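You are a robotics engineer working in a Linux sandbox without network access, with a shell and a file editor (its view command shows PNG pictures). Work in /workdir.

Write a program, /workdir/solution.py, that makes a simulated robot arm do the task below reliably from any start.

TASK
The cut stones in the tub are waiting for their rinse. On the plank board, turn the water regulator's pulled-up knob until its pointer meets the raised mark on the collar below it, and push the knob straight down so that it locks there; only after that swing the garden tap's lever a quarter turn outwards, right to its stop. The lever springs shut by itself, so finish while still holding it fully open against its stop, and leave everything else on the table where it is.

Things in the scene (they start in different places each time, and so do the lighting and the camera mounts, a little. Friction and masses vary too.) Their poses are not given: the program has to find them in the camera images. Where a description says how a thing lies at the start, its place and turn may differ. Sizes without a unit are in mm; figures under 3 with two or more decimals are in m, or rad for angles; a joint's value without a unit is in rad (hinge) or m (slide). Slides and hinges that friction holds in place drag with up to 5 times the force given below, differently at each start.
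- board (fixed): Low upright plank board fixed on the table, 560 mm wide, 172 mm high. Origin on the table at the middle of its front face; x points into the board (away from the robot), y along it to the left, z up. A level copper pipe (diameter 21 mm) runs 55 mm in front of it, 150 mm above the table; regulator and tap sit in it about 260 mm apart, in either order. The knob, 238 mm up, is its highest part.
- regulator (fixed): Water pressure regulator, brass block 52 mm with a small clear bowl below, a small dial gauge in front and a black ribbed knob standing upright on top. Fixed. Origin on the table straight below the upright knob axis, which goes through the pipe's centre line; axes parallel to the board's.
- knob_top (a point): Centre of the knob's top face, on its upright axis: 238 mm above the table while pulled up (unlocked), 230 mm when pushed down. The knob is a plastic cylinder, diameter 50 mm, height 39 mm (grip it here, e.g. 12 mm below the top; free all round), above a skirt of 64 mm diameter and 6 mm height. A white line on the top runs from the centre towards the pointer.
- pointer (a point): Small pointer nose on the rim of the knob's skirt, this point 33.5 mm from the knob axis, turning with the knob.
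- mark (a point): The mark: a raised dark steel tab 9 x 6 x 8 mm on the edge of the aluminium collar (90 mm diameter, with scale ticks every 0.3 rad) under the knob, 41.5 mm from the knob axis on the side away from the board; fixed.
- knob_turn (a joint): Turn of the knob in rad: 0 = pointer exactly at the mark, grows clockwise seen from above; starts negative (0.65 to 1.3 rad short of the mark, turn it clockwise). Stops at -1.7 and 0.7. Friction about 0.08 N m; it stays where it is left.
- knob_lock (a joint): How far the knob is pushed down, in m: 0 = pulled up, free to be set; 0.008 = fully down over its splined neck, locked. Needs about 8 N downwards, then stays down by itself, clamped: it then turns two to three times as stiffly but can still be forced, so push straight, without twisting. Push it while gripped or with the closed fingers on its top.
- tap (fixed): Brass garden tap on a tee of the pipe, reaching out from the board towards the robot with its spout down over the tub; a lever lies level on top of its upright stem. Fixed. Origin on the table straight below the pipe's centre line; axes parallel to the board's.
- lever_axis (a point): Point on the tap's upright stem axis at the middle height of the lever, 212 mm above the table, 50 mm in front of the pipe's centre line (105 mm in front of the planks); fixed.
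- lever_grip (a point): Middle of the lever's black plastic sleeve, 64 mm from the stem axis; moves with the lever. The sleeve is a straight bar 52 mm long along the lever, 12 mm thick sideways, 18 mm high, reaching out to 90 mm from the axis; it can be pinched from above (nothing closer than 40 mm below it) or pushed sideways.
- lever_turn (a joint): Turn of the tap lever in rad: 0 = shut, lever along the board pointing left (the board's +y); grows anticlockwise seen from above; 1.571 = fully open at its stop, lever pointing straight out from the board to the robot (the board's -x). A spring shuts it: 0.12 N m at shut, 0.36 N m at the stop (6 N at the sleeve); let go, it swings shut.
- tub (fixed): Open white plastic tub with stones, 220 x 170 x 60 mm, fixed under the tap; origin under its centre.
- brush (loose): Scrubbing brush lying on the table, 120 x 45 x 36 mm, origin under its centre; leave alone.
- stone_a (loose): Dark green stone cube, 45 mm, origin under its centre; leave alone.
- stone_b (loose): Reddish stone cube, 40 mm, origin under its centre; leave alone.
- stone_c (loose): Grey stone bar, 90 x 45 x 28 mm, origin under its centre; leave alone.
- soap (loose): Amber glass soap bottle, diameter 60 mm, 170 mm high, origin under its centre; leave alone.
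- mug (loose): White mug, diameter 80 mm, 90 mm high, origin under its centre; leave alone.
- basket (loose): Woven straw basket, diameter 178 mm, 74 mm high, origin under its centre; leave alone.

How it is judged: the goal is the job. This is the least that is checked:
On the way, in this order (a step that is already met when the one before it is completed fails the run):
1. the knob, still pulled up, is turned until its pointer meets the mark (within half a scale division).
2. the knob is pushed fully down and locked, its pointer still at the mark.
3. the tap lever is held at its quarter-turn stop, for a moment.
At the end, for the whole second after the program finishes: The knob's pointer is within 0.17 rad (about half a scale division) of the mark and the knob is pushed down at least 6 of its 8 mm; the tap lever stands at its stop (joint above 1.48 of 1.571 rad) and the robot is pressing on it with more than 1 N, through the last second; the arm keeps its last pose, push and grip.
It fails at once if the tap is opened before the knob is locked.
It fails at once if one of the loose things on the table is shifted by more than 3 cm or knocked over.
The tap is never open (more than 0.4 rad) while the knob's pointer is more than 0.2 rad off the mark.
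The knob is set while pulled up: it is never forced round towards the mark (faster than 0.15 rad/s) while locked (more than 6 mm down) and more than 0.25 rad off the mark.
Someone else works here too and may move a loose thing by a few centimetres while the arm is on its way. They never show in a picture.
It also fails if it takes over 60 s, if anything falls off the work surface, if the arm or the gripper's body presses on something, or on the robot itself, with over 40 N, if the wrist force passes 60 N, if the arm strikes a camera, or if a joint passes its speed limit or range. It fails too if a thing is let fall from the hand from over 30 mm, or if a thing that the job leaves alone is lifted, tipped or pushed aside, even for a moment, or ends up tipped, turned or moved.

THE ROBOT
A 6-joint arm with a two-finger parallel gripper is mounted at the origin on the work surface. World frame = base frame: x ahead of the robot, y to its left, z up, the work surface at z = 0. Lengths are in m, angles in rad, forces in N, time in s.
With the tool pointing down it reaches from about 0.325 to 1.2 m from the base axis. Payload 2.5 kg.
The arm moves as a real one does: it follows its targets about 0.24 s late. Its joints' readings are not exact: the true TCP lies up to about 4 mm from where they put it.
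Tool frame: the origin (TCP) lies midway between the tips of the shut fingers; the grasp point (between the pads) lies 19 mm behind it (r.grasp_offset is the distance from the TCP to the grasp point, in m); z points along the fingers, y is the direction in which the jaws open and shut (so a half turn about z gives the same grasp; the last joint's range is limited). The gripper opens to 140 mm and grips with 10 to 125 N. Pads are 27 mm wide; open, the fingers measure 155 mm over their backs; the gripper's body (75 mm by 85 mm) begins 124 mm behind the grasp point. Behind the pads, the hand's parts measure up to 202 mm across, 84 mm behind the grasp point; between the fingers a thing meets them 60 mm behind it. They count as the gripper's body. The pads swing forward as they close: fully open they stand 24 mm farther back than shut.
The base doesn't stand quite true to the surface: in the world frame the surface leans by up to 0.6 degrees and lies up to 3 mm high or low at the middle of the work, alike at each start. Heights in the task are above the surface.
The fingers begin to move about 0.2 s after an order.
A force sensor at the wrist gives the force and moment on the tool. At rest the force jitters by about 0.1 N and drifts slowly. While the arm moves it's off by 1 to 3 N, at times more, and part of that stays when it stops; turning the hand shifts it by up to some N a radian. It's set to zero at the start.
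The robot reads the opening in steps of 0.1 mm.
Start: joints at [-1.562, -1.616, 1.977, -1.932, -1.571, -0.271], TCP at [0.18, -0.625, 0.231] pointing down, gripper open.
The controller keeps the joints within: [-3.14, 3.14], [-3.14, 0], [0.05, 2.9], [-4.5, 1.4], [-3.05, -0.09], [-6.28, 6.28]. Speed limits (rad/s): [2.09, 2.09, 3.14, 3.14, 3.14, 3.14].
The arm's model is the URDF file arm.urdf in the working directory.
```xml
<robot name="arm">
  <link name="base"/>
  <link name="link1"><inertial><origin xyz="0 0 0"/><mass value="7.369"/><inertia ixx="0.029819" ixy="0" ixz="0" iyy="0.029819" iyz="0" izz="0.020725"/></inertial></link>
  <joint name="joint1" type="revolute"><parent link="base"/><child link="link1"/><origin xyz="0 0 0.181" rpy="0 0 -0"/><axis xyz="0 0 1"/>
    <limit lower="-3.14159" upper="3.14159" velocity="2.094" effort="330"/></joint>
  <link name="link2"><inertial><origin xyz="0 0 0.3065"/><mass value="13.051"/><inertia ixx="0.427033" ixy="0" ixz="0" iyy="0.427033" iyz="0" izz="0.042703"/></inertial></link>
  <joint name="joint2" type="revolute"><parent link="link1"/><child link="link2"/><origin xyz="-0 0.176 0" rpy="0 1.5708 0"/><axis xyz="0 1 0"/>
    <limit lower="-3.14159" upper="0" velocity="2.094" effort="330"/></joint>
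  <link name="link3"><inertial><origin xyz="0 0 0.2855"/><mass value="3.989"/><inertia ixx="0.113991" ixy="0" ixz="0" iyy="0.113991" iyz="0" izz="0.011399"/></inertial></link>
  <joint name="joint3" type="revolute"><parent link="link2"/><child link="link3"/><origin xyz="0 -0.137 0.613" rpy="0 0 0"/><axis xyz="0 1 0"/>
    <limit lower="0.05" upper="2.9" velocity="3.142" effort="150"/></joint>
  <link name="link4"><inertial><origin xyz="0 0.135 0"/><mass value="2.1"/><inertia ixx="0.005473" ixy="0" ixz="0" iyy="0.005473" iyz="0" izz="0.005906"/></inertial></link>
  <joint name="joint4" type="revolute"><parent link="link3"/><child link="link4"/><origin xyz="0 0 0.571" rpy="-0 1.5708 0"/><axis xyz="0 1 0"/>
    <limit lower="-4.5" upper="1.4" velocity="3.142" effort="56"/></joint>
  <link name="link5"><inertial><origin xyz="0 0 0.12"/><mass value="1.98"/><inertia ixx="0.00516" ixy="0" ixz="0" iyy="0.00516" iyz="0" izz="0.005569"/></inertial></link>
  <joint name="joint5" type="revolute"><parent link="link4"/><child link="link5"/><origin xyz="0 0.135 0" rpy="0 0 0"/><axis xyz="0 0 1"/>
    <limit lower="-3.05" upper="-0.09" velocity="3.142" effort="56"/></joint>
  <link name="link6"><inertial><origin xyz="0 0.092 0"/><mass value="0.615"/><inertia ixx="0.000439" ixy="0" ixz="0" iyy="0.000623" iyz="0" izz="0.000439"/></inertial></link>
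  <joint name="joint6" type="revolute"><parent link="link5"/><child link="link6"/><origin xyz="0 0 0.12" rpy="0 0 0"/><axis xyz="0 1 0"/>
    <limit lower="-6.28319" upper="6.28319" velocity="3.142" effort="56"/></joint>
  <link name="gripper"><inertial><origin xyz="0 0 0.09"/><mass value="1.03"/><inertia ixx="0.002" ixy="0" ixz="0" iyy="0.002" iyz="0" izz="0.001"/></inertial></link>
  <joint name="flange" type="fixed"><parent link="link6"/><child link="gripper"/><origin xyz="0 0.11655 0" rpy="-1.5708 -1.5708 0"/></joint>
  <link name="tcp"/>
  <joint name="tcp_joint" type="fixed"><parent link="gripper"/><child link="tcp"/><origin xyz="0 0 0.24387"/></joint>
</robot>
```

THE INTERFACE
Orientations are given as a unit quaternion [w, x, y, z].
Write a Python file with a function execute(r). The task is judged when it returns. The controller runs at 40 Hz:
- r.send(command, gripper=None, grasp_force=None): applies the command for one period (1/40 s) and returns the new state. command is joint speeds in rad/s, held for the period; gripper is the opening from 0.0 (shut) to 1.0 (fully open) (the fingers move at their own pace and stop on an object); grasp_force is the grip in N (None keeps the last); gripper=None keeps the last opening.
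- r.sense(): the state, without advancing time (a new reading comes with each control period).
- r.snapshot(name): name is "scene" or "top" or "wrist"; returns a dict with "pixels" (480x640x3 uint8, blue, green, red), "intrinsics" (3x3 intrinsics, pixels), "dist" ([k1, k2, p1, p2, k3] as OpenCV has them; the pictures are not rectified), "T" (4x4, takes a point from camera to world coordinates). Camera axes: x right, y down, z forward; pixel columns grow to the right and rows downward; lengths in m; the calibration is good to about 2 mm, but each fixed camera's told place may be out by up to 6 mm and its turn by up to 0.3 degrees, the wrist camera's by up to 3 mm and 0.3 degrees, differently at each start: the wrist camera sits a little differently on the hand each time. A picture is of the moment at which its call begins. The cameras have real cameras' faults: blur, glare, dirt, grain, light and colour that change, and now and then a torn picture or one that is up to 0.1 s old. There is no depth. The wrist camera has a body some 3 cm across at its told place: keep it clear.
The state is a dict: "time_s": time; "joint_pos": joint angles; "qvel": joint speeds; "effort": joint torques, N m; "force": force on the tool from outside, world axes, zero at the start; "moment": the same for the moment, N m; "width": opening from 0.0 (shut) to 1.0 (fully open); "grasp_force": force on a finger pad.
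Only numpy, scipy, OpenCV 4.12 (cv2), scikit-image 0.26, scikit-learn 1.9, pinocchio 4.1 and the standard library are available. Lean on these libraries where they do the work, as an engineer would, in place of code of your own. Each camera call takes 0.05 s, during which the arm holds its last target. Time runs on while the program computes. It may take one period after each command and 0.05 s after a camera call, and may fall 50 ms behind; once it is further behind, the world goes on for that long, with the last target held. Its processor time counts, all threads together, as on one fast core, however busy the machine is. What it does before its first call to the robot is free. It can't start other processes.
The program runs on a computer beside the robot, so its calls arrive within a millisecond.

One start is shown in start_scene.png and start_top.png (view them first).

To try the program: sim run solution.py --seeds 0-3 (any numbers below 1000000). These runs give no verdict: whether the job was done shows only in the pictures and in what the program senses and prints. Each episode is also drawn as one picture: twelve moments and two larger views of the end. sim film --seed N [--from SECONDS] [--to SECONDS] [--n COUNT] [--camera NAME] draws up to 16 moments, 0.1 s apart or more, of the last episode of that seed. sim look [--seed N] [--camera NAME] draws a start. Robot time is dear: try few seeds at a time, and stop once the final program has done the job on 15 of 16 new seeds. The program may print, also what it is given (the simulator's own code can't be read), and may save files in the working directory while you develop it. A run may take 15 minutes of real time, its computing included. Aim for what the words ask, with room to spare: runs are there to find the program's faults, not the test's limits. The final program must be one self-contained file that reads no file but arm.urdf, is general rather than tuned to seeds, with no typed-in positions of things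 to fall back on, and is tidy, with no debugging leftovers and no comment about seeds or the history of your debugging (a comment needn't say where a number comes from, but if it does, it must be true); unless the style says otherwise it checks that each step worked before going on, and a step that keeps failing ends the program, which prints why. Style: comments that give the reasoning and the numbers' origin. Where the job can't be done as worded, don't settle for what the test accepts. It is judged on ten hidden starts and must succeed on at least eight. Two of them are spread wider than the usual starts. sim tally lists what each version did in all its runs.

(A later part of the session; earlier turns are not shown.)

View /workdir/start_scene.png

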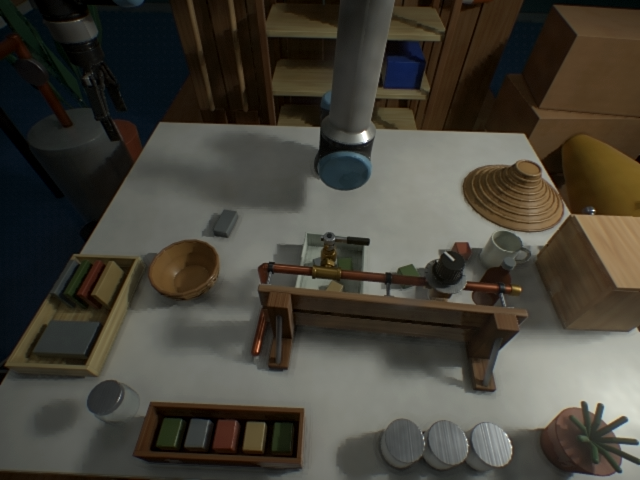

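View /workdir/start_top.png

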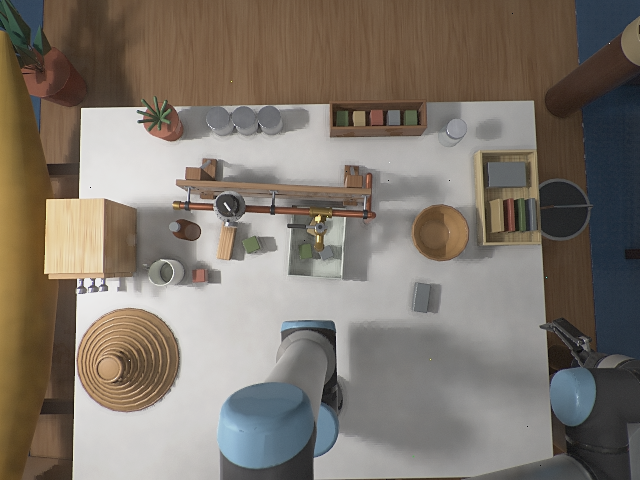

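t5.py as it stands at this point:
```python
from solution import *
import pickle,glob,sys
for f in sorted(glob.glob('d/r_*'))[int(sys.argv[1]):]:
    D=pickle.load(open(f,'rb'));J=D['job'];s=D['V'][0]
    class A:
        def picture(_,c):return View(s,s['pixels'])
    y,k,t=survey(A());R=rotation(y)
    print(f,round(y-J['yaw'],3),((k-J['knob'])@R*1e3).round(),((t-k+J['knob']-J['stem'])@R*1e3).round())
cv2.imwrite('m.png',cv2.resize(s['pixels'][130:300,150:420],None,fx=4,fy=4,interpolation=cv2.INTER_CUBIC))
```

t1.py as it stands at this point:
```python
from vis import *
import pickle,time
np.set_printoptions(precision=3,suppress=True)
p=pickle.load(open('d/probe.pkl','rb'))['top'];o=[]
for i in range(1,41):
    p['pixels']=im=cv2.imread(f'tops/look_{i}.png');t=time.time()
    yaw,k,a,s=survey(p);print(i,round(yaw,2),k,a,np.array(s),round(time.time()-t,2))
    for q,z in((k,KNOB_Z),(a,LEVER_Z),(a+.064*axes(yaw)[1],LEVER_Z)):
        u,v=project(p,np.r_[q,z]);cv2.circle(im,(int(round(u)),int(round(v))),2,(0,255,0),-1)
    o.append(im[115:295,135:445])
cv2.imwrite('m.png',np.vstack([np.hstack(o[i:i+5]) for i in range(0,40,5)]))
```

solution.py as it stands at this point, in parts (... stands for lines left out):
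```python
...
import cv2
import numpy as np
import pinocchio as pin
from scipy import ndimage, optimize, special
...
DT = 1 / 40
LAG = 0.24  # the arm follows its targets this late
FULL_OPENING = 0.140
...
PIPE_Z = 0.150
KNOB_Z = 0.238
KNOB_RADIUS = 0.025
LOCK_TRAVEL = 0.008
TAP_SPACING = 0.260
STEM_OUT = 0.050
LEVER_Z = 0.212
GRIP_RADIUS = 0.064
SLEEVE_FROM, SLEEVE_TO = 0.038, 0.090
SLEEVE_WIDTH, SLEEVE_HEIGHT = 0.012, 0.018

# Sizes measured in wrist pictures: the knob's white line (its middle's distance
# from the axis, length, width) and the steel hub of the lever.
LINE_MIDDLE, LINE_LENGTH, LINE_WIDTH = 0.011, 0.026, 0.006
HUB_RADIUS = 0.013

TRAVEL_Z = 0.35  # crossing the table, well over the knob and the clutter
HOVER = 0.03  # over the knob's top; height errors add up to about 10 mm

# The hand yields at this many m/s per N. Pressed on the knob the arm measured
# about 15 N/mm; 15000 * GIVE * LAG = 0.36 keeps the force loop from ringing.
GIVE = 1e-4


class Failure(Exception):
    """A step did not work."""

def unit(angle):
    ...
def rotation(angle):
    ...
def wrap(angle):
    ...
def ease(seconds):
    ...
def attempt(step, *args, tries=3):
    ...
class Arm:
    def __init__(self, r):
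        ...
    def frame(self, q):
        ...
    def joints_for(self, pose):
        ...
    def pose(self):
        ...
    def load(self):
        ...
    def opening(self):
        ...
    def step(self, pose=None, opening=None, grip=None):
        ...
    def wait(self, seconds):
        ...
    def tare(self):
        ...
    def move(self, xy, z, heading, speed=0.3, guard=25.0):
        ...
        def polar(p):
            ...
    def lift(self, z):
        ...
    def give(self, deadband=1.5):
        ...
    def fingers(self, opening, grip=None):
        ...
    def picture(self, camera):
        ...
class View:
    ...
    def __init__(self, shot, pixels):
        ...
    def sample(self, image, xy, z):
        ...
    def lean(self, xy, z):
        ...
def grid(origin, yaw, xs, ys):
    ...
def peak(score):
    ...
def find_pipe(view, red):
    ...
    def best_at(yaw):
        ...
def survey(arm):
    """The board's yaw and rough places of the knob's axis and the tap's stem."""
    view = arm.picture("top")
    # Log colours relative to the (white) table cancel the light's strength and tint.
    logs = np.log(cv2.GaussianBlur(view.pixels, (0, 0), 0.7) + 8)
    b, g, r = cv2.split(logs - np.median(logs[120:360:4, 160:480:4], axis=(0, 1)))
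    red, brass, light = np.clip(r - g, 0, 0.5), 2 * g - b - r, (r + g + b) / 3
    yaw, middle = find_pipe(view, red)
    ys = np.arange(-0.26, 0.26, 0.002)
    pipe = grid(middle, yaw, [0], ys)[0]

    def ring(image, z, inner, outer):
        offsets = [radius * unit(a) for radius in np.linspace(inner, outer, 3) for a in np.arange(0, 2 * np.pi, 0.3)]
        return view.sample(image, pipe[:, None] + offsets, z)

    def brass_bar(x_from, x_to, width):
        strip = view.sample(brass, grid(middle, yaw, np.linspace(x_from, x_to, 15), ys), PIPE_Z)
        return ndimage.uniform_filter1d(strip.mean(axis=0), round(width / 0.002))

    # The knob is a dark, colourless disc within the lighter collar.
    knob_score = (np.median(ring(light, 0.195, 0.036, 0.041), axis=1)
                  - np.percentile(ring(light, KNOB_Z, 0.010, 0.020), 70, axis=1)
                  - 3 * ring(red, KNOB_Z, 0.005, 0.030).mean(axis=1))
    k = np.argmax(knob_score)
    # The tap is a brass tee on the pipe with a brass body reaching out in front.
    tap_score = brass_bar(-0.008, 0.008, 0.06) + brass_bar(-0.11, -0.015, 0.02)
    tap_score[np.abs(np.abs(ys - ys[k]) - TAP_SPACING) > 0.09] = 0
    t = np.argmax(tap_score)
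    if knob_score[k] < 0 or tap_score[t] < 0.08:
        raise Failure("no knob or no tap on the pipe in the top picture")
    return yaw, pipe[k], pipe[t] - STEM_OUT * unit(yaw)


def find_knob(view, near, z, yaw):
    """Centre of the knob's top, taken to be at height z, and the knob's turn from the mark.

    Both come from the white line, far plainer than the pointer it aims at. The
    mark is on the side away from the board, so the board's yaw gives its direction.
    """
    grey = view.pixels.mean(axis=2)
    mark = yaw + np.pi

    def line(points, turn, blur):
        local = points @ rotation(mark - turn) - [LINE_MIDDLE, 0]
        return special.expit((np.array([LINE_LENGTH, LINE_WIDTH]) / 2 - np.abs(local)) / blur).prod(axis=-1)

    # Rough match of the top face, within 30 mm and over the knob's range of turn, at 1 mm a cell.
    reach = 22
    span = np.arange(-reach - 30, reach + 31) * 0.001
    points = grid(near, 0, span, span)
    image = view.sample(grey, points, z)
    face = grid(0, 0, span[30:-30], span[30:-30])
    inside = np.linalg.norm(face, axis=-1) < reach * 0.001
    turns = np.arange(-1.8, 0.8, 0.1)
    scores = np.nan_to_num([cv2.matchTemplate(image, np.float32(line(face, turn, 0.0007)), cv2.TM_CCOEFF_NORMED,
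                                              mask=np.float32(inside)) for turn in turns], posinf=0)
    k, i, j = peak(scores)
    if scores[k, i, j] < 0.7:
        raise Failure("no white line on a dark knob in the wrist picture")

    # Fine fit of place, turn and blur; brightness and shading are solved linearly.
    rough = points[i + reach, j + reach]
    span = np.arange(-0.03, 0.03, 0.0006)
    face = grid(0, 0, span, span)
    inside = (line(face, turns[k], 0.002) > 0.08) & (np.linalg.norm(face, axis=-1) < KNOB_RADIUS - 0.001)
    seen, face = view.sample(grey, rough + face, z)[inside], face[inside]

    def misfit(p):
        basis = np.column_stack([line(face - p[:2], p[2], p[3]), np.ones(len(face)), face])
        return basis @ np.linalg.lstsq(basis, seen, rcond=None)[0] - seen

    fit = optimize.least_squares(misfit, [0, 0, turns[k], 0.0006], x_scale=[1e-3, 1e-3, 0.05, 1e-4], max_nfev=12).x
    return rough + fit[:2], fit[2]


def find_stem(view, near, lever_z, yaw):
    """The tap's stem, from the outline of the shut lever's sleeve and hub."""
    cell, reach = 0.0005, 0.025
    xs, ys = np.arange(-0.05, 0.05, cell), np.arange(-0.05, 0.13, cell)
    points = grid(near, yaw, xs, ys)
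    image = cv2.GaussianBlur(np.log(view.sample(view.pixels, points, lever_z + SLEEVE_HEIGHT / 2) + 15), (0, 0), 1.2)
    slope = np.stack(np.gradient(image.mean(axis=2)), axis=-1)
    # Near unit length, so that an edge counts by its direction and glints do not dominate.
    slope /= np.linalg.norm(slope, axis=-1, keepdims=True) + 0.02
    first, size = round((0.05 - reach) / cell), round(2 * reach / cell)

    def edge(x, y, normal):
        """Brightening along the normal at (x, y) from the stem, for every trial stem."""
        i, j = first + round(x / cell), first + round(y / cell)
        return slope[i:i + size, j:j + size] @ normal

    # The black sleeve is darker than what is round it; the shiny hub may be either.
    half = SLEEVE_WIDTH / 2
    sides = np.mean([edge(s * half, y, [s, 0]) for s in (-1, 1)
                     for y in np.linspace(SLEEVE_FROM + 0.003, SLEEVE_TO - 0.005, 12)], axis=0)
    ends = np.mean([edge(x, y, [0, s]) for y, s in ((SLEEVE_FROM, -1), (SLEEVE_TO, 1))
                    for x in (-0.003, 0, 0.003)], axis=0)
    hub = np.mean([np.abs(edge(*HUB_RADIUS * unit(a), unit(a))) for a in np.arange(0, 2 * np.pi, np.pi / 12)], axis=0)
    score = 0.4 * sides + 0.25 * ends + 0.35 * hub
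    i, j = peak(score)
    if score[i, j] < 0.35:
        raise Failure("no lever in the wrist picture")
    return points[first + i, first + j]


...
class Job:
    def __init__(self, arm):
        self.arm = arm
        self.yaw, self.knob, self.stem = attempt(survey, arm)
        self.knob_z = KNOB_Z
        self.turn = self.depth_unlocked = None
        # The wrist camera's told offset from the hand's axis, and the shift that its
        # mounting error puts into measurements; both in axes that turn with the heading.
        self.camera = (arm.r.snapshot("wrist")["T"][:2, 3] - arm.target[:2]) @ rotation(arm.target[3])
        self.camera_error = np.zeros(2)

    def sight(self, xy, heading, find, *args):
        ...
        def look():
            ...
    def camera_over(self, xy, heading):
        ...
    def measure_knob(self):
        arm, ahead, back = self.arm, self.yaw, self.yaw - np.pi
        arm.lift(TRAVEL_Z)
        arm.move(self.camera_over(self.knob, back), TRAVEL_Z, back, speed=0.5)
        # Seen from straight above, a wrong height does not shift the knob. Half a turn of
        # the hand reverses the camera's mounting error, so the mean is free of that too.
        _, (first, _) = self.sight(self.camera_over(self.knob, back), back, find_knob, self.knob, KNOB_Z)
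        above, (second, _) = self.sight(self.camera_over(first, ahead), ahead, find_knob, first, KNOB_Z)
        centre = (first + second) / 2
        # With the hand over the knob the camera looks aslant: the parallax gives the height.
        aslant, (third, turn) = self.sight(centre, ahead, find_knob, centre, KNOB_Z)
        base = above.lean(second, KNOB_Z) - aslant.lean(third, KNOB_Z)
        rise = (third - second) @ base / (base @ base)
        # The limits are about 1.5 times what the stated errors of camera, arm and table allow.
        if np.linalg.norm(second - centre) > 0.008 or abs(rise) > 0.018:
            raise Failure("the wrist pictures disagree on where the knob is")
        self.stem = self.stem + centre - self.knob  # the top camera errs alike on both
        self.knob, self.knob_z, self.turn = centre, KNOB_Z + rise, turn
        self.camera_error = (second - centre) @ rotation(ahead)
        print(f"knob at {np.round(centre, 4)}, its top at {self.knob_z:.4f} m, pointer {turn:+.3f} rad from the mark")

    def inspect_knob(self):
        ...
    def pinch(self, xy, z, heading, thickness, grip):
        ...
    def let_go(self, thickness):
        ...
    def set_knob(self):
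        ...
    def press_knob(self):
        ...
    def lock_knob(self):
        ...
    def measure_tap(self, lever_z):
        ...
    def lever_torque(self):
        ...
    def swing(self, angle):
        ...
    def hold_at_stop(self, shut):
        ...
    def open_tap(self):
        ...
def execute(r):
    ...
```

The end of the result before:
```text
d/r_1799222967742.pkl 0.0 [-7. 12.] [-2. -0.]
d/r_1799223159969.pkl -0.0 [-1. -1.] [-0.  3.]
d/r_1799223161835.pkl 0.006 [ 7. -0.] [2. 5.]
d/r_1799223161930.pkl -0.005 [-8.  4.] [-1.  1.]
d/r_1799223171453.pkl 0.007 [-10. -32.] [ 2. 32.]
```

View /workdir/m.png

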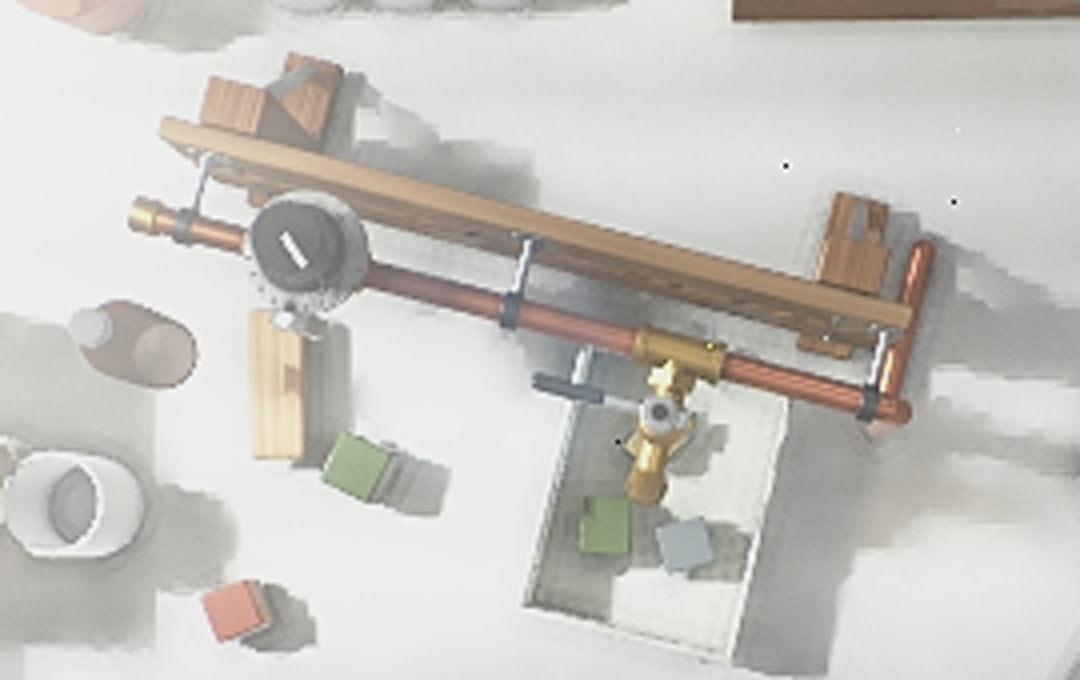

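```bash
cd /workdir; cat > t6.py <<'E'
from solution import *
import pickle,glob,sys
np.set_printoptions(precision=2,suppress=True,linewidth=200)
D=pickle.load(open(sorted(glob.glob('d/r_*'))[-1],'rb'));s=D['V'][0];view=View(s,s['pixels'])
logs = np.log(cv2.GaussianBlur(view.pixels, (0, 0), 0.7) + 8)
b, g, r = cv2.split(logs - np.median(logs[120:360:4, 160:480:4], axis=(0, 1)))
red, brass, light = np.clip(r - g, 0, 0.5), 2 * g - b - r, (r + g + b) / 3
yaw, middle = find_pipe(view, red);print(yaw,middle,(D['job']['knob']-middle)@rotation(yaw))
ys = np.arange(0.1, 0.26, 0.008);pipe = grid(middle, yaw, [0], ys)[0]
def ring(image, z, inner, outer):
    offsets = [radius * unit(a) for radius in np.linspace(inner, outer, 3) for a in np.arange(0, 2 * np.pi, 0.3)]
    return view.sample(image, pipe[:, None] + offsets, z)
print(ys,np.median(ring(light, 0.195, 0.036, 0.041), axis=1),np.percentile(ring(light, KNOB_Z, 0.010, 0.020), 70, axis=1),3 * ring(red, KNOB_Z, 0.005, 0.030).mean(axis=1),sep='\n')
E
python3 t6.py
```

```text
-0.2599999999999991 [0.56 0.07] [0.01 0.17]
[0.1  0.11 0.12 0.12 0.13 0.14 0.15 0.16 0.16 0.17 0.18 0.19 0.2  0.2  0.21 0.22 0.23 0.24 0.24 0.25]
[-0.18 -0.25 -0.28 -0.2  -0.18 -0.12 -0.15 -0.18 -0.13 -0.13 -0.17 -0.21 -0.19 -0.14 -0.07 -0.13  0.    0.11  0.13  0.14]
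[ 0.03 -0.06 -0.32 -0.37 -0.39 -0.41 -0.39 -0.36 -0.35 -0.33 -0.16 -0.07  0.02  0.1   0.12  0.11  0.1   0.08  0.11  0.13]
[0.1  0.08 0.05 0.03 0.02 0.01 0.   0.   0.01 0.02 0.04 0.06 0.1  0.14 0.15 0.14 0.13 0.09 0.09 0.1 ]
```

```bash
cd /workdir; cp solution.py old.py; python3 - <<'E'
s=open('solution.py').read()
def rep(a,b):
    global s
    assert s.count(a)==1,a
    s=s.replace(a,b)
rep('''    # The knob is a dark, colourless disc within the lighter collar.
    knob_score = (np.median(ring(light, 0.195, 0.036, 0.041), axis=1)
                  - np.percentile(ring(light, KNOB_Z, 0.010, 0.020), 70, axis=1)
                  - 3 * ring(red, KNOB_Z, 0.005, 0.030).mean(axis=1))
''','''    # The knob is a dark disc within the lighter collar, and both hide the red pipe.
    knob_score = (ring(light, 0.19, 0.036, 0.042) - ring(light, KNOB_Z, 0.012, 0.023)
                  - 3 * ring(red, 0.19, 0.010, 0.038))
''')
rep("return view.sample(image, pipe[:, None] + offsets, z)","return view.sample(image, pipe[:, None] + offsets, z).mean(axis=1)")
rep("knob_score[k] < 0 or","knob_score[k] < -0.1 or")
rep("        self.stem = self.stem + centre - self.knob  # the top camera errs alike on both\n","")
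rep('''    # Rough match of the top face, within 30 mm and over the knob's range of turn, at 1 mm a cell.
    reach = 22
    span = np.arange(-reach - 30, reach + 31) * 0.001
''','''    # Rough match of the top face, over the knob's range of turn, at 1 mm a cell.
    radius, reach = 22, round(SEARCH / 0.001)
    span = np.arange(-radius - reach, radius + reach + 1) * 0.001
''')
rep("span[30:-30], span[30:-30])","span[reach:-reach], span[reach:-reach])")
rep("< reach * 0.001","< radius * 0.001")
rep("points[i + reach, j + reach]","points[i + radius, j + radius]")
rep('''    cell, reach = 0.0005, 0.025
    xs, ys = np.arange(-0.05, 0.05, cell), np.arange(-0.05, 0.13, cell)
''','''    cell, margin = 0.0005, 0.02
    side = SEARCH + margin
    xs, ys = np.arange(-side, side, cell), np.arange(-side, side + SLEEVE_TO, cell)
''')
rep("round((0.05 - reach) / cell), round(2 * reach / cell)","round(margin / cell), round(2 * SEARCH / cell)")
rep("lever_z + SLEEVE_HEIGHT / 2) + 15)","lever_z) + 15)")
rep("SLEEVE_WIDTH, SLEEVE_HEIGHT = 0.012, 0.018","SLEEVE_WIDTH = 0.012")
rep("\n# The hand yields","SEARCH = 0.04  # round the top camera's estimate: over twice its usual error\n\n# The hand yields")
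open('solution.py','w').write(s)
E
python3 t5.py 0
for s in $(seq 41 90); do sim look --seed $s --camera top >/dev/null; done; cp pics/look_*.png tops/
cat > t7.py <<'E'
import solution as S, old as O, pickle,cv2,numpy as np,sys,glob
p=pickle.load(open('d/probe.pkl','rb'))['top'];o=[]
L={}
def tr(fr,ev,arg):
    if fr.f_code.co_filename.endswith('solution.py') and fr.f_code.co_name in('survey','find_pipe','find_knob','find_stem'):
        def loc(fr,ev,arg):
            if ev=='return':L.update(fr.f_locals)
            return loc
        return loc
sys.settrace(tr)
R=[]
for i in range(1,91):
    im=cv2.imread(f'tops/look_{i}.png')
    class A:
        def picture(_,c):return S.View(p,im)
    y,k,t=S.survey(A());y2,k2,t2=O.survey(A())
    ks=L['knob_score'];R.append([i,y,L['score'],ks.max(),ks[abs(L['ys']-L['ys'][L['k']])>.05].max(),L['tap_score'].max(),np.linalg.norm(k-k2),*k,*t,np.hypot(*k),np.hypot(*(t-.064*S.unit(y)))])
    for q,z in((k,.238),(t,.212)):
        u=p['intrinsics']@((np.r_[q,z]-p['T'][:3,3])@p['T'][:3,:3]);cv2.circle(im,np.int32(np.round(u[:2]/u[2])),2,(0,255,0),-1)
    o.append(im[115:295,135:445])
np.set_printoptions(precision=3,suppress=True,linewidth=200);R=np.array(R);print(R.min(0),R.max(0),(R[:,3]-R[:,4]).min(),R.argmin(0)+1,R.argmax(0)+1,sep='\n')
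cv2.imwrite('m.png',np.vstack([np.hstack(o[i:i+5]) for i in range(40,90,5)]))
for f in sorted(glob.glob('d/r_*')):
    D=pickle.load(open(f,'rb'));J=D['job'];sc=[]
    for s in D['V'][1:6]:
        S.find_knob(S.View(s,s['pixels']),J['knob']+.015,.238,J['yaw']);sc.append(L['scores'].max())
    s=D['V'][-1];st=S.find_stem(S.View(s,s['pixels']),J['stem']+.015,J['knob_z']-.026,J['yaw'])
    x=L['score'].copy();m=x.max();x[max(0,L['i']-8):L['i']+8,max(0,L['j']-8):L['j']+8]=0
    print(np.array(sc),m,x.max(),1e3*(st-S.rotation(J['yaw']-np.pi/2)@J['camera_error']-J['stem'])@S.rotation(J['yaw']))
E
python3 t7.py
```

View /workdir/m.png

```text
d/r_1799222967742.pkl 0.0 [-7. 12.] [-2. -0.]
d/r_1799223159969.pkl -0.0 [-1. -1.] [-0.  3.]
d/r_1799223161835.pkl 0.006 [ 7. -0.] [2. 5.]
d/r_1799223161930.pkl -0.005 [-8. -0.] [-1.  5.]
d/r_1799223171453.pkl 0.007 [-10. -30.] [ 2. 30.]
Traceback (most recent call last):
  File "/workdir/t7.py", line 16, in <module>
    y,k,t=S.survey(A());y2,k2,t2=O.survey(A())
          ~~~~~~~~^^^^^
  File "/workdir/solution.py", line 284, in survey
    raise Failure("no knob or no tap on the pipe in the top picture")
solution.Failure: no knob or no tap on the pipe in the top picture
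```

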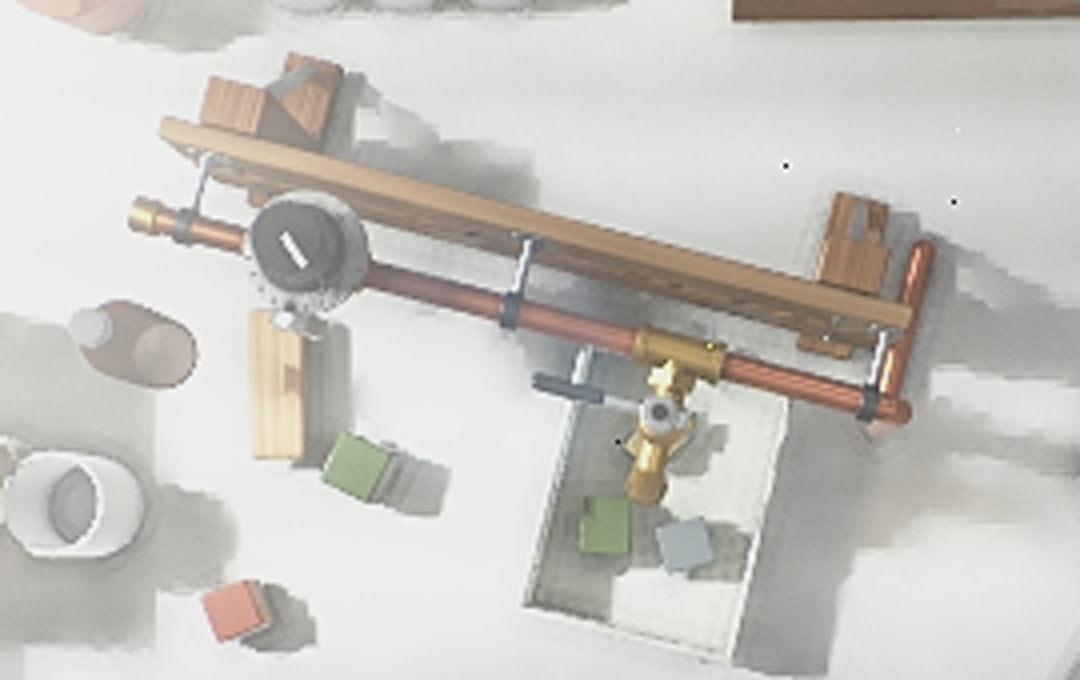

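```bash
cd /workdir; cat > t8.py <<'E'
import solution as S, old as O, pickle,cv2,numpy as np,sys,glob
p=pickle.load(open('d/probe.pkl','rb'))['top'];o=[]
for i in range(1,91):
    im=cv2.imread(f'tops/look_{i}.png')
    class A:
        def picture(_,c):return S.View(p,im)
    r=[]
    for M in (S,O):
        try:r.append(M.survey(A()))
        except Exception as e:r.append(None)
    if None in r or np.linalg.norm(r[0][1]-r[1][1])>.008:print(i,r);o.append(cv2.resize(im[115:295,135:445],None,fx=2,fy=2))
D=pickle.load(open(sorted(glob.glob('d/r_*'))[-1],'rb'));p=D['V'][0];im=p['pixels'];J=D['job']
y,k,t=S.survey(A());im=cv2.resize(im,None,fx=4,fy=4)
for q,z,c in((k,.238,(0,255,0)),(t,.212,(0,255,0)),(J['knob'],.238,(0,0,255)),(J['stem'],.212,(0,0,255))):
    u=p['intrinsics']@((np.r_[q,z]-p['T'][:3,3])@p['T'][:3,:3]);cv2.circle(im,np.int32(np.round(u[:2]/u[2]*4+1.5)),3,c,-1)
o.append(im[640:1000,780:1400])
while len(o)%3:o.append(o[0]*0)
cv2.imwrite('m.png',np.vstack([np.hstack(o[i:i+3]) for i in range(0,len(o),3)]))
E
python3 t8.py
```

View /workdir/m.png

```text
6 [(np.float64(-0.2499999999999991), array([0.5776856 , 0.18566267]), array([ 0.46145129, -0.06744913])), (np.float64(-0.2499999999999991), array([0.57323233, 0.16822225]), array([ 0.46145129, -0.06744913]))]
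11 [(np.float64(-0.2599999999999991), array([0.60452938, 0.20249549]), array([ 0.49039726, -0.03204632])), (np.float64(-0.2599999999999991), array([0.59784529, 0.17736935]), array([ 0.49039726, -0.03204632]))]
72 [None, None]
89 [None, None]
```

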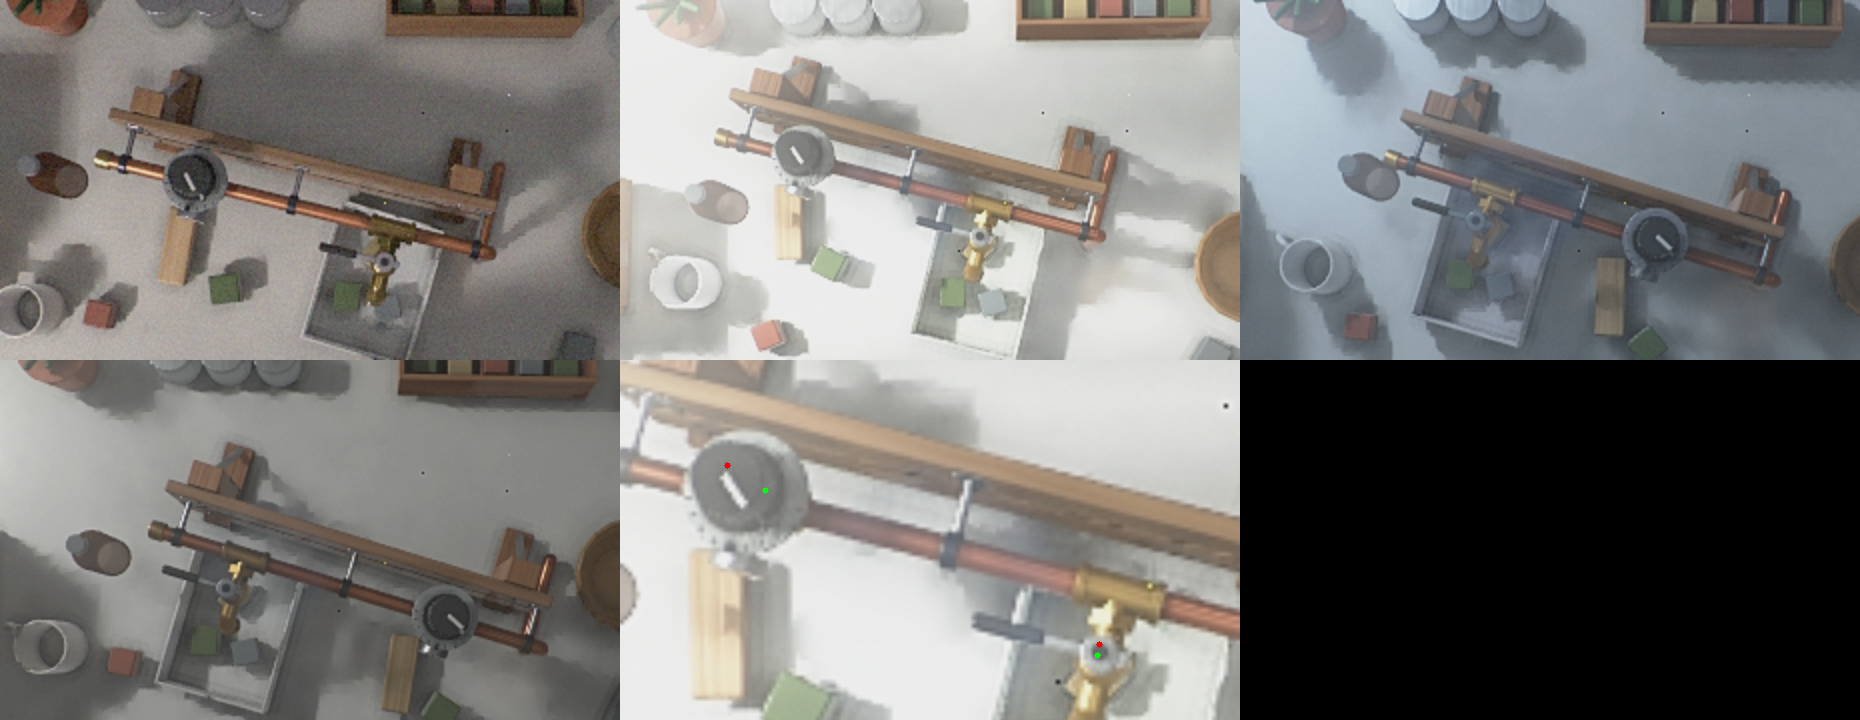

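```bash
cd /workdir; python3 - <<'E'
s=open('solution.py').read()
a=s.index("    def brass_bar");b=s.index("    return yaw, pipe[k]")
s=s[:a]+'''    def bar(image, z, x_from, x_to, width, y=0.0):
        """Mean over a rectangle placed relative to each point of the pipe."""
        strip = view.sample(image, grid(middle, yaw, np.linspace(x_from, x_to, 15), ys + y), z)
        return ndimage.uniform_filter1d(strip.mean(axis=0), round(width / 0.002))

    # The knob is a dark disc within the lighter collar, which hides 90 mm of the red pipe.
    knob_score = (ring(light, 0.19, 0.036, 0.042) - ring(light, KNOB_Z, 0.012, 0.023)
                  - 5 * bar(red, 0.18, -0.008, 0.008, 0.09))
    k = np.argmax(knob_score)
    # The tap is a brass tee on the pipe with a brass body in front and the black sleeve to its left.
    sleeve = [bar(light, LEVER_Z, x - 0.004, x + 0.004, 0.04, GRIP_RADIUS) for x in np.array([0, -0.014, 0.014]) - STEM_OUT]
    tap_score = (bar(brass, PIPE_Z, -0.008, 0.008, 0.06) + bar(brass, PIPE_Z, -0.11, -0.015, 0.02)
                 + 0.3 * (np.minimum(sleeve[1], sleeve[2]) - sleeve[0]))
    allowed = np.flatnonzero(np.abs(np.abs(ys - ys[k]) - TAP_SPACING) < 0.09)
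    t = allowed[np.argmax(tap_score[allowed])]
    # Haze dulls these scores, so no limit is set on them: the wrist camera confirms both finds.
'''+s[b:]
s=s.replace('''    sleeve = [bar(light, LEVER_Z, x - 0.004, x + 0.004, 0.04, GRIP_RADIUS) for x in np.array([0, -0.014, 0.014]) - STEM_OUT]
''','''    sleeve, front, back = (bar(light, LEVER_Z, x - 0.004, x + 0.004, 0.04, GRIP_RADIUS)
                           for x in np.array([0, -0.014, 0.014]) - STEM_OUT)
''').replace("np.minimum(sleeve[1], sleeve[2]) - sleeve[0]","np.minimum(front, back) - sleeve")
open('solution.py','w').write(s)
s=open('t7.py').read().replace(";y2,k2,t2=O.survey(A())","").replace("np.linalg.norm(k-k2)","L['tap_score'][L['t']]-max(L['tap_score'][a] for a in L['allowed'] if abs(a-L['t'])>20)")
open('t7.py','w').write(s)
E
python3 t5.py 0; python3 t7.py
```

View /workdir/m.png

```text
d/r_1799222967742.pkl 0.0 [-7. 10.] [-2.  2.]
d/r_1799223159969.pkl -0.0 [-1. -1.] [-0.  3.]
d/r_1799223161835.pkl 0.006 [ 7. -0.] [2. 5.]
d/r_1799223161930.pkl -0.005 [-8.  2.] [-1.  3.]
d/r_1799223171453.pkl 0.007 [-10.  -4.] [2. 6.]
[ 1.    -0.62   0.207  0.165 -0.948  0.192  0.21   0.457 -0.295  0.413 -0.265  0.465  0.403]
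[90.     0.49   0.366  0.593 -0.183  0.713  0.671  0.682  0.275  0.625  0.252  0.693  0.584]
0.3482098877429962
[ 1 27 39 14 86 64 39 61 80 17 38 58 90]
[90 54 22 66 68 85 27 82  5 75  7 82 12]
[0.987 0.982 0.989 0.968 0.975] 0.5180598671510226 0.45012558849191514 [0.528 1.103]
[0.976 0.979 0.891 0.967 0.954] 0.7288905108189393 0.492364013129602 [-0.313 -0.011]
[0.941 0.98  0.991 0.723 0.872] 0.6744341342832296 0.46248809454859297 [-0.013  0.063]
[0.993 0.98  0.978 0.991 0.974] 0.6451954339453894 0.4755888936370407 [0.261 0.371]
[0.975 0.985 0.919 0.982 0.961] 0.7131966472526476 0.48493597511579434 [ 0.294 -0.134]
```

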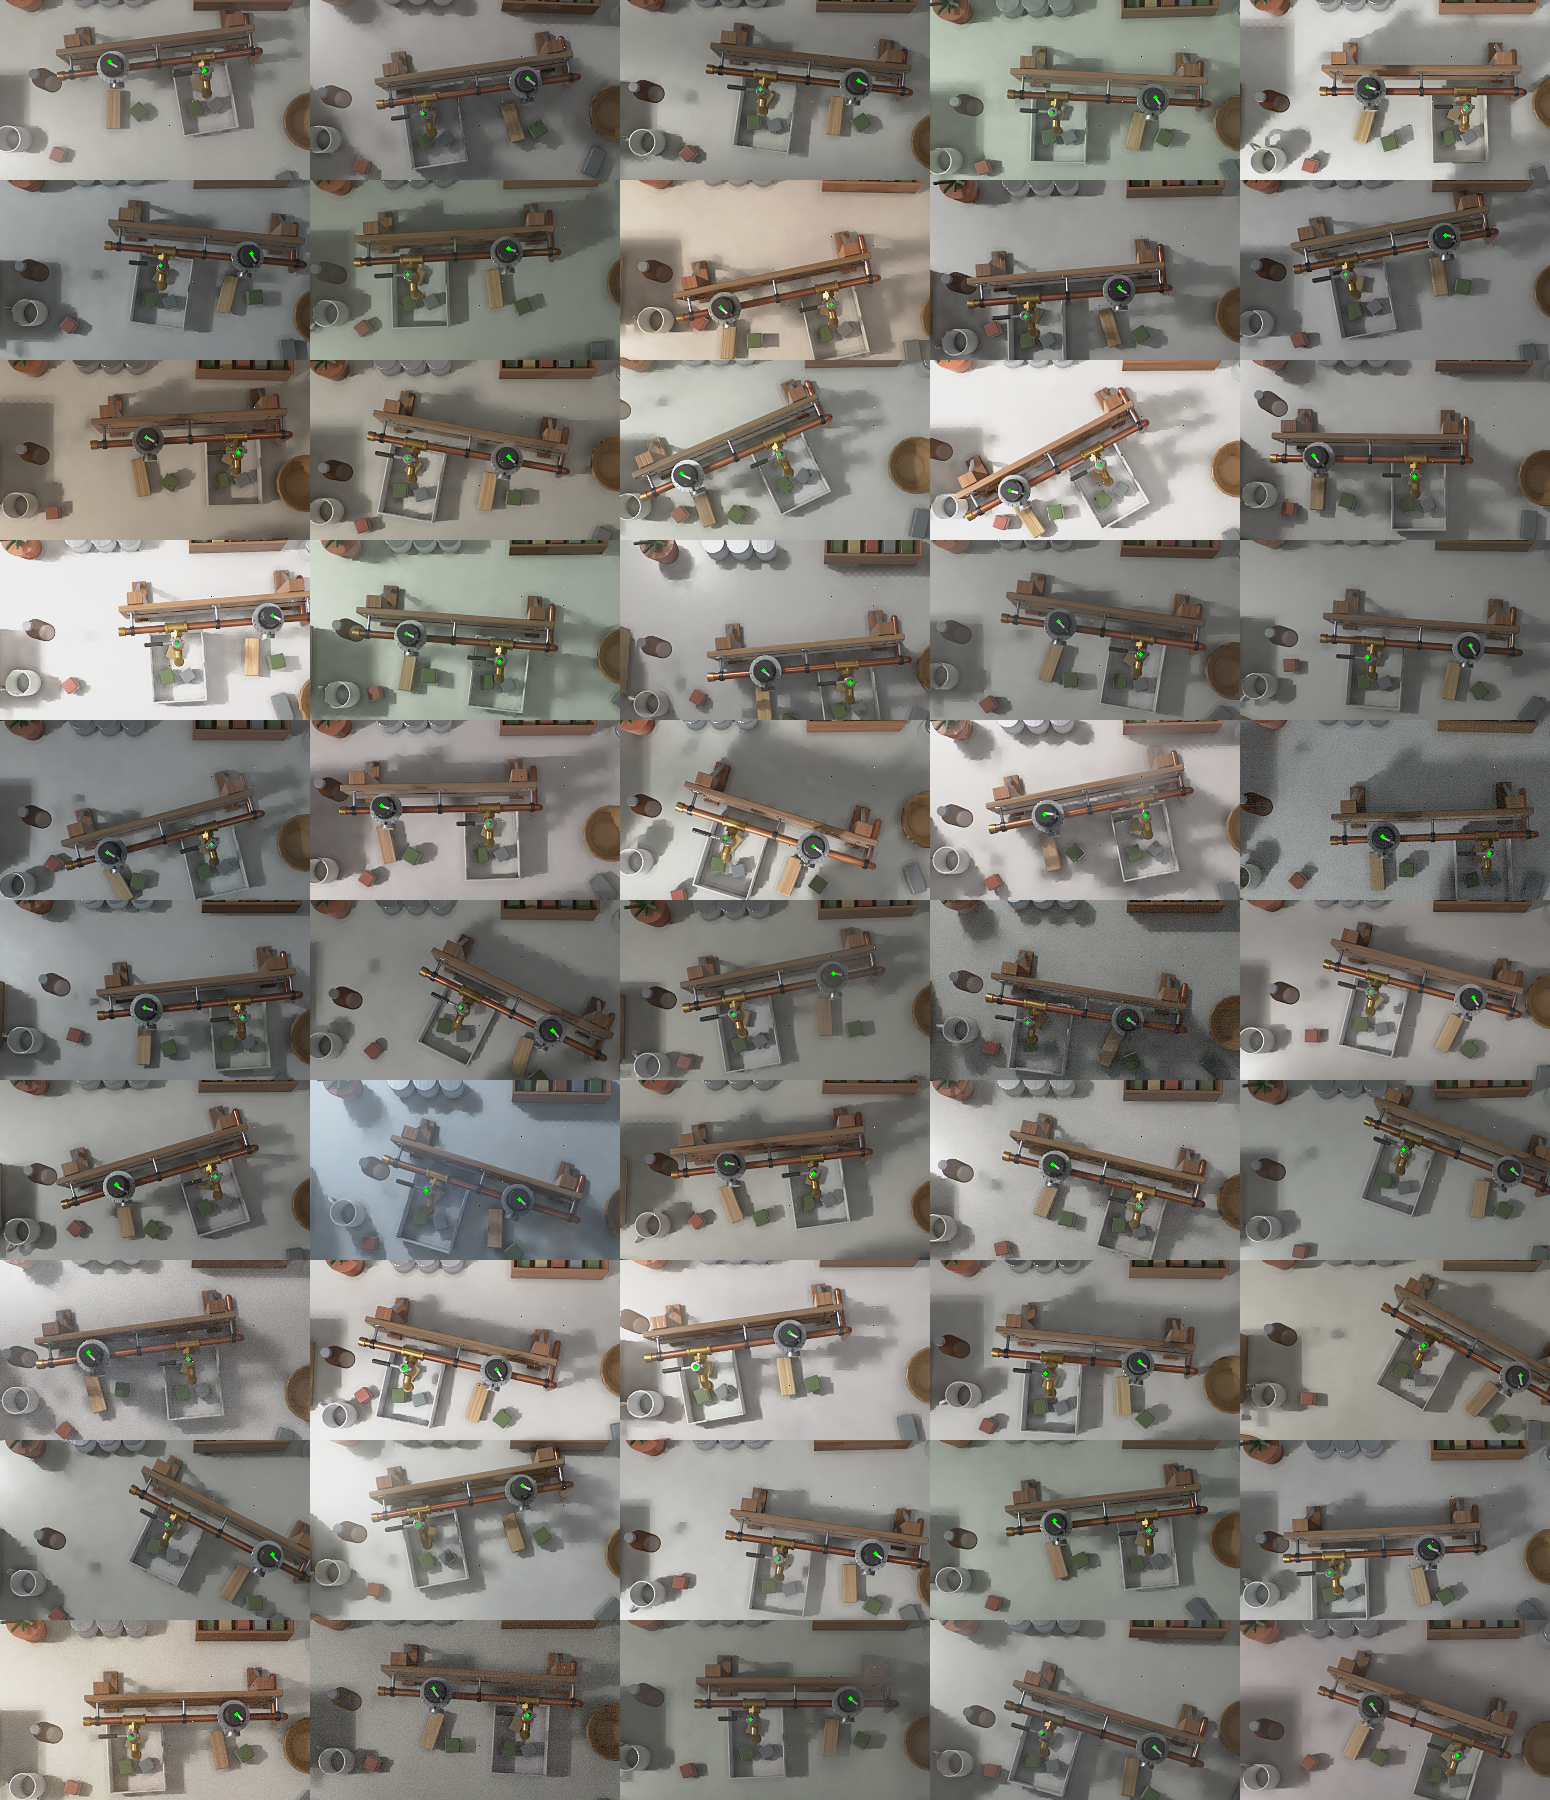

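```bash
cd /workdir; cat > t9.py <<'E'
from solution import *
import pickle,glob,sys
rows=[]
for f in sorted(glob.glob('d/r_*'))[int(sys.argv[1]):]:
    D=pickle.load(open(f,'rb'));J=D['job'];row=[];a=-np.arange(-.06,.06,.0004)
    for s,z in zip(D['V'][1:6],[0,0,0,0,-.045]):
        im=View(s,s['pixels']).sample(s['pixels'],grid(J['knob'],J['yaw'],a,a),J['knob_z']+z);row.append(im)
    rows.append(np.hstack(row))
cv2.imwrite('m.png',np.uint8(255*(np.vstack(rows)/255)**.75))
E
python3 t9.py 0
```

View /workdir/m.png

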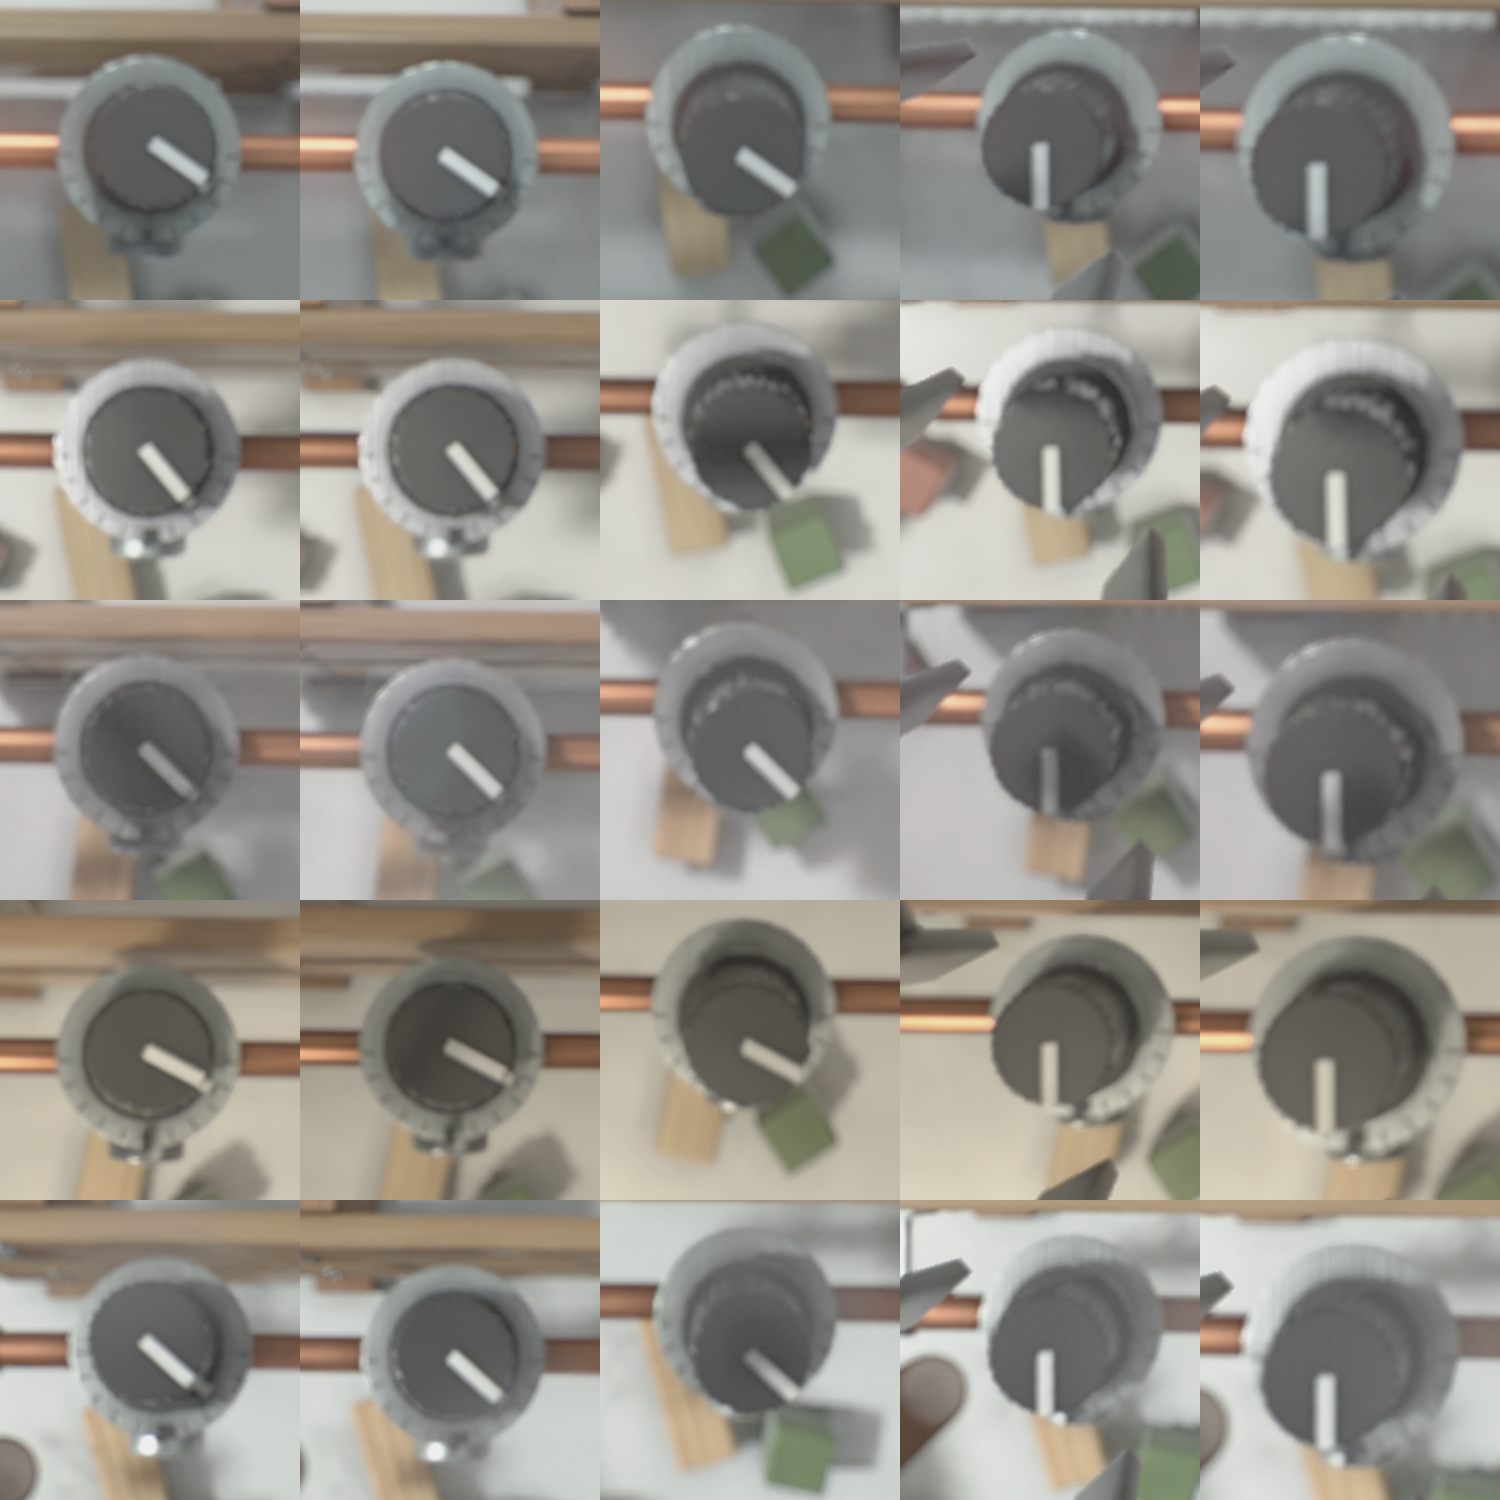

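```bash
cd /workdir; python3 - <<'E'
s=open('solution.py').read()
def rep(a,b):
    global s
    assert s.count(a)==1,a
    s=s.replace(a,b)
rep("    grey = view.pixels.mean(axis=2)\n","    grey = np.log(view.pixels.mean(axis=2) + 10)  # so that the hand's shadow only adds an offset\n")
rep("    image = view.sample(grey, points, z)\n","    # The top-hat keeps only bright things narrower than 11 mm, which removes the shading.\n    image = cv2.morphologyEx(view.sample(grey, points, z), cv2.MORPH_TOPHAT, np.ones((11, 11), np.uint8))\n")
open('solution.py','w').write(s)
E
cat > t10.py <<'E'
exec(open('t7.py').read().split('R=[]')[0])
np.set_printoptions(precision=3,suppress=True,linewidth=200)
for f in sorted(glob.glob('d/r_*'))[int(sys.argv[1]):]:
    D=pickle.load(open(f,'rb'));J=D['job'];sc=[];s2=[];d=[]
    for s in D['V'][1:6]:
        v=S.View(s,s['pixels']);c,t=S.find_knob(v,J['knob']+.01,.238,J['yaw']);x=L['scores'].max(0);sc.append(x.max())
        x[max(0,L['i']-15):L['i']+15,max(0,L['j']-15):L['j']+15]=0;s2.append(x.max());d.append(t)
    s=D['V'][-1];st=S.find_stem(S.View(s,s['pixels']),J['stem']+.01,J['knob_z']-.026,J['yaw'])
    x=L['score'].copy();m=x.max();x[max(0,L['i']-14):L['i']+14,max(0,L['j']-14):L['j']+14]=0
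    print(np.array(sc),round(max(s2),2),np.array(d),np.round([m,x.max()],2))
E
python3 t10.py 0; cat solution.py devtail.py > dev.py;  sim run dev.py --seeds 11,65,72,80
```

```text
[0.989 0.988 0.983 0.99  0.988] 0.84 [-0.954 -0.956 -0.954 -0.016 -0.006] [0.52 0.43]
[0.992 0.986 0.975 0.99  0.992] 0.78 [-0.69  -0.689 -0.671 -0.02  -0.014] [0.72 0.45]
[0.989 0.994 0.988 0.979 0.978] 0.78 [-0.796 -0.793 -0.789 -0.01  -0.016] [0.67 0.45]
[0.991 0.984 0.985 0.962 0.963] 0.76 [-1.083 -1.082 -1.079 -0.003 -0.005] [0.65 0.45]
[0.988 0.983 0.973 0.98  0.967] 0.8 [-0.838 -0.837 -0.834  0.003  0.008] [0.71 0.45]
seed 11: ran (39.98 s, 0.3 s of it while the program computed)
  peaks (forces smoothed over 0.04 s; joint_speed as a share of its limit): {'wrist_N': 29.39, 'joint_speed': 0.57}
  printed:
    knob at [0.6151 0.2349], its top at 0.2343 m, pointer -0.831 rad from the mark
    knob turned: pointer -0.001 rad from the mark
    knob pushed: 8.0 mm down, pointer +0.003 rad from the mark
    tap's stem at [ 0.4959 -0.0153]
    tap held open: hand turned 1.582 rad, 0.73 N m against the stop
    d/r_1799223630685.pkl [('measure_knob', 0.2), ('set_knob', 10.9), ('lock_knob', 19.1), ('open_tap', 26.2)] camerr [-0.0029 -0.0015] yaw -0.263
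seed 65: ran (39.32 s, 0.39 s of it while the program computed)
  peaks (forces smoothed over 0.04 s; joint_speed as a share of its limit): {'wrist_N': 26.01, 'joint_speed': 0.57}
  printed:
    knob at [0.4796 0.071 ], its top at 0.2354 m, pointer -1.103 rad from the mark
    knob turned: pointer -0.009 rad from the mark
    knob pushed: 7.7 mm down, pointer -0.005 rad from the mark
    tap's stem at [ 0.4445 -0.2155]
    tap held open: hand turned 1.576 rad, 0.70 N m against the stop
    d/r_1799223628634.pkl [('measure_knob', 0.2), ('set_knob', 10.4), ('lock_knob', 19.1), ('open_tap', 26.0)] camerr [-0.001   0.0006] yaw 0.052
seed 72: ran (40.53 s, 0.36 s of it while the program computed)
  peaks (forces smoothed over 0.04 s; joint_speed as a share of its limit): {'wrist_N': 29.99, 'joint_speed': 0.57}
  printed:
    knob at [ 0.5046 -0.0878], its top at 0.2358 m, pointer -1.119 rad from the mark
    knob turned: pointer -0.003 rad from the mark
    knob pushed: 7.9 mm down, pointer -0.007 rad from the mark
    tap's stem at [0.5235 0.1519]
    tap held open: hand turned 1.590 rad, 0.71 N m against the stop
    d/r_1799223630749.pkl [('measure_knob', 0.2), ('set_knob', 10.4), ('lock_knob', 19.1), ('open_tap', 26.2)] camerr [ 0.0011 -0.0007] yaw -0.288
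seed 80: ran (40.05 s, 0.38 s of it while the program computed)
  peaks (forces smoothed over 0.04 s; joint_speed as a share of its limit): {'wrist_N': 30.4, 'joint_speed': 0.56}
  printed:
    knob at [ 0.4809 -0.2748], its top at 0.2349 m, pointer -0.684 rad from the mark
    knob turned: pointer -0.022 rad from the mark
    knob pushed: 7.8 mm down, pointer -0.008 rad from the mark
    tap's stem at [ 0.5613 -0.0191]
    tap held open: hand turned 1.589 rad, 0.72 N m against the stop
    d/r_1799223630513.pkl [('measure_knob', 0.2), ('set_knob', 10.7), ('lock_knob', 18.7), ('open_tap', 25.6)] camerr [-0.0003  0.0021] yaw -0.492
seed 11 drawn, picture: /workdir/pics/film_12_11.png
seed 65 drawn, picture: /workdir/pics/film_12_65.png
seed 72 drawn, picture: /workdir/pics/film_12_72.png
seed 80 drawn, picture: /workdir/pics/film_12_80.png
4 run
```

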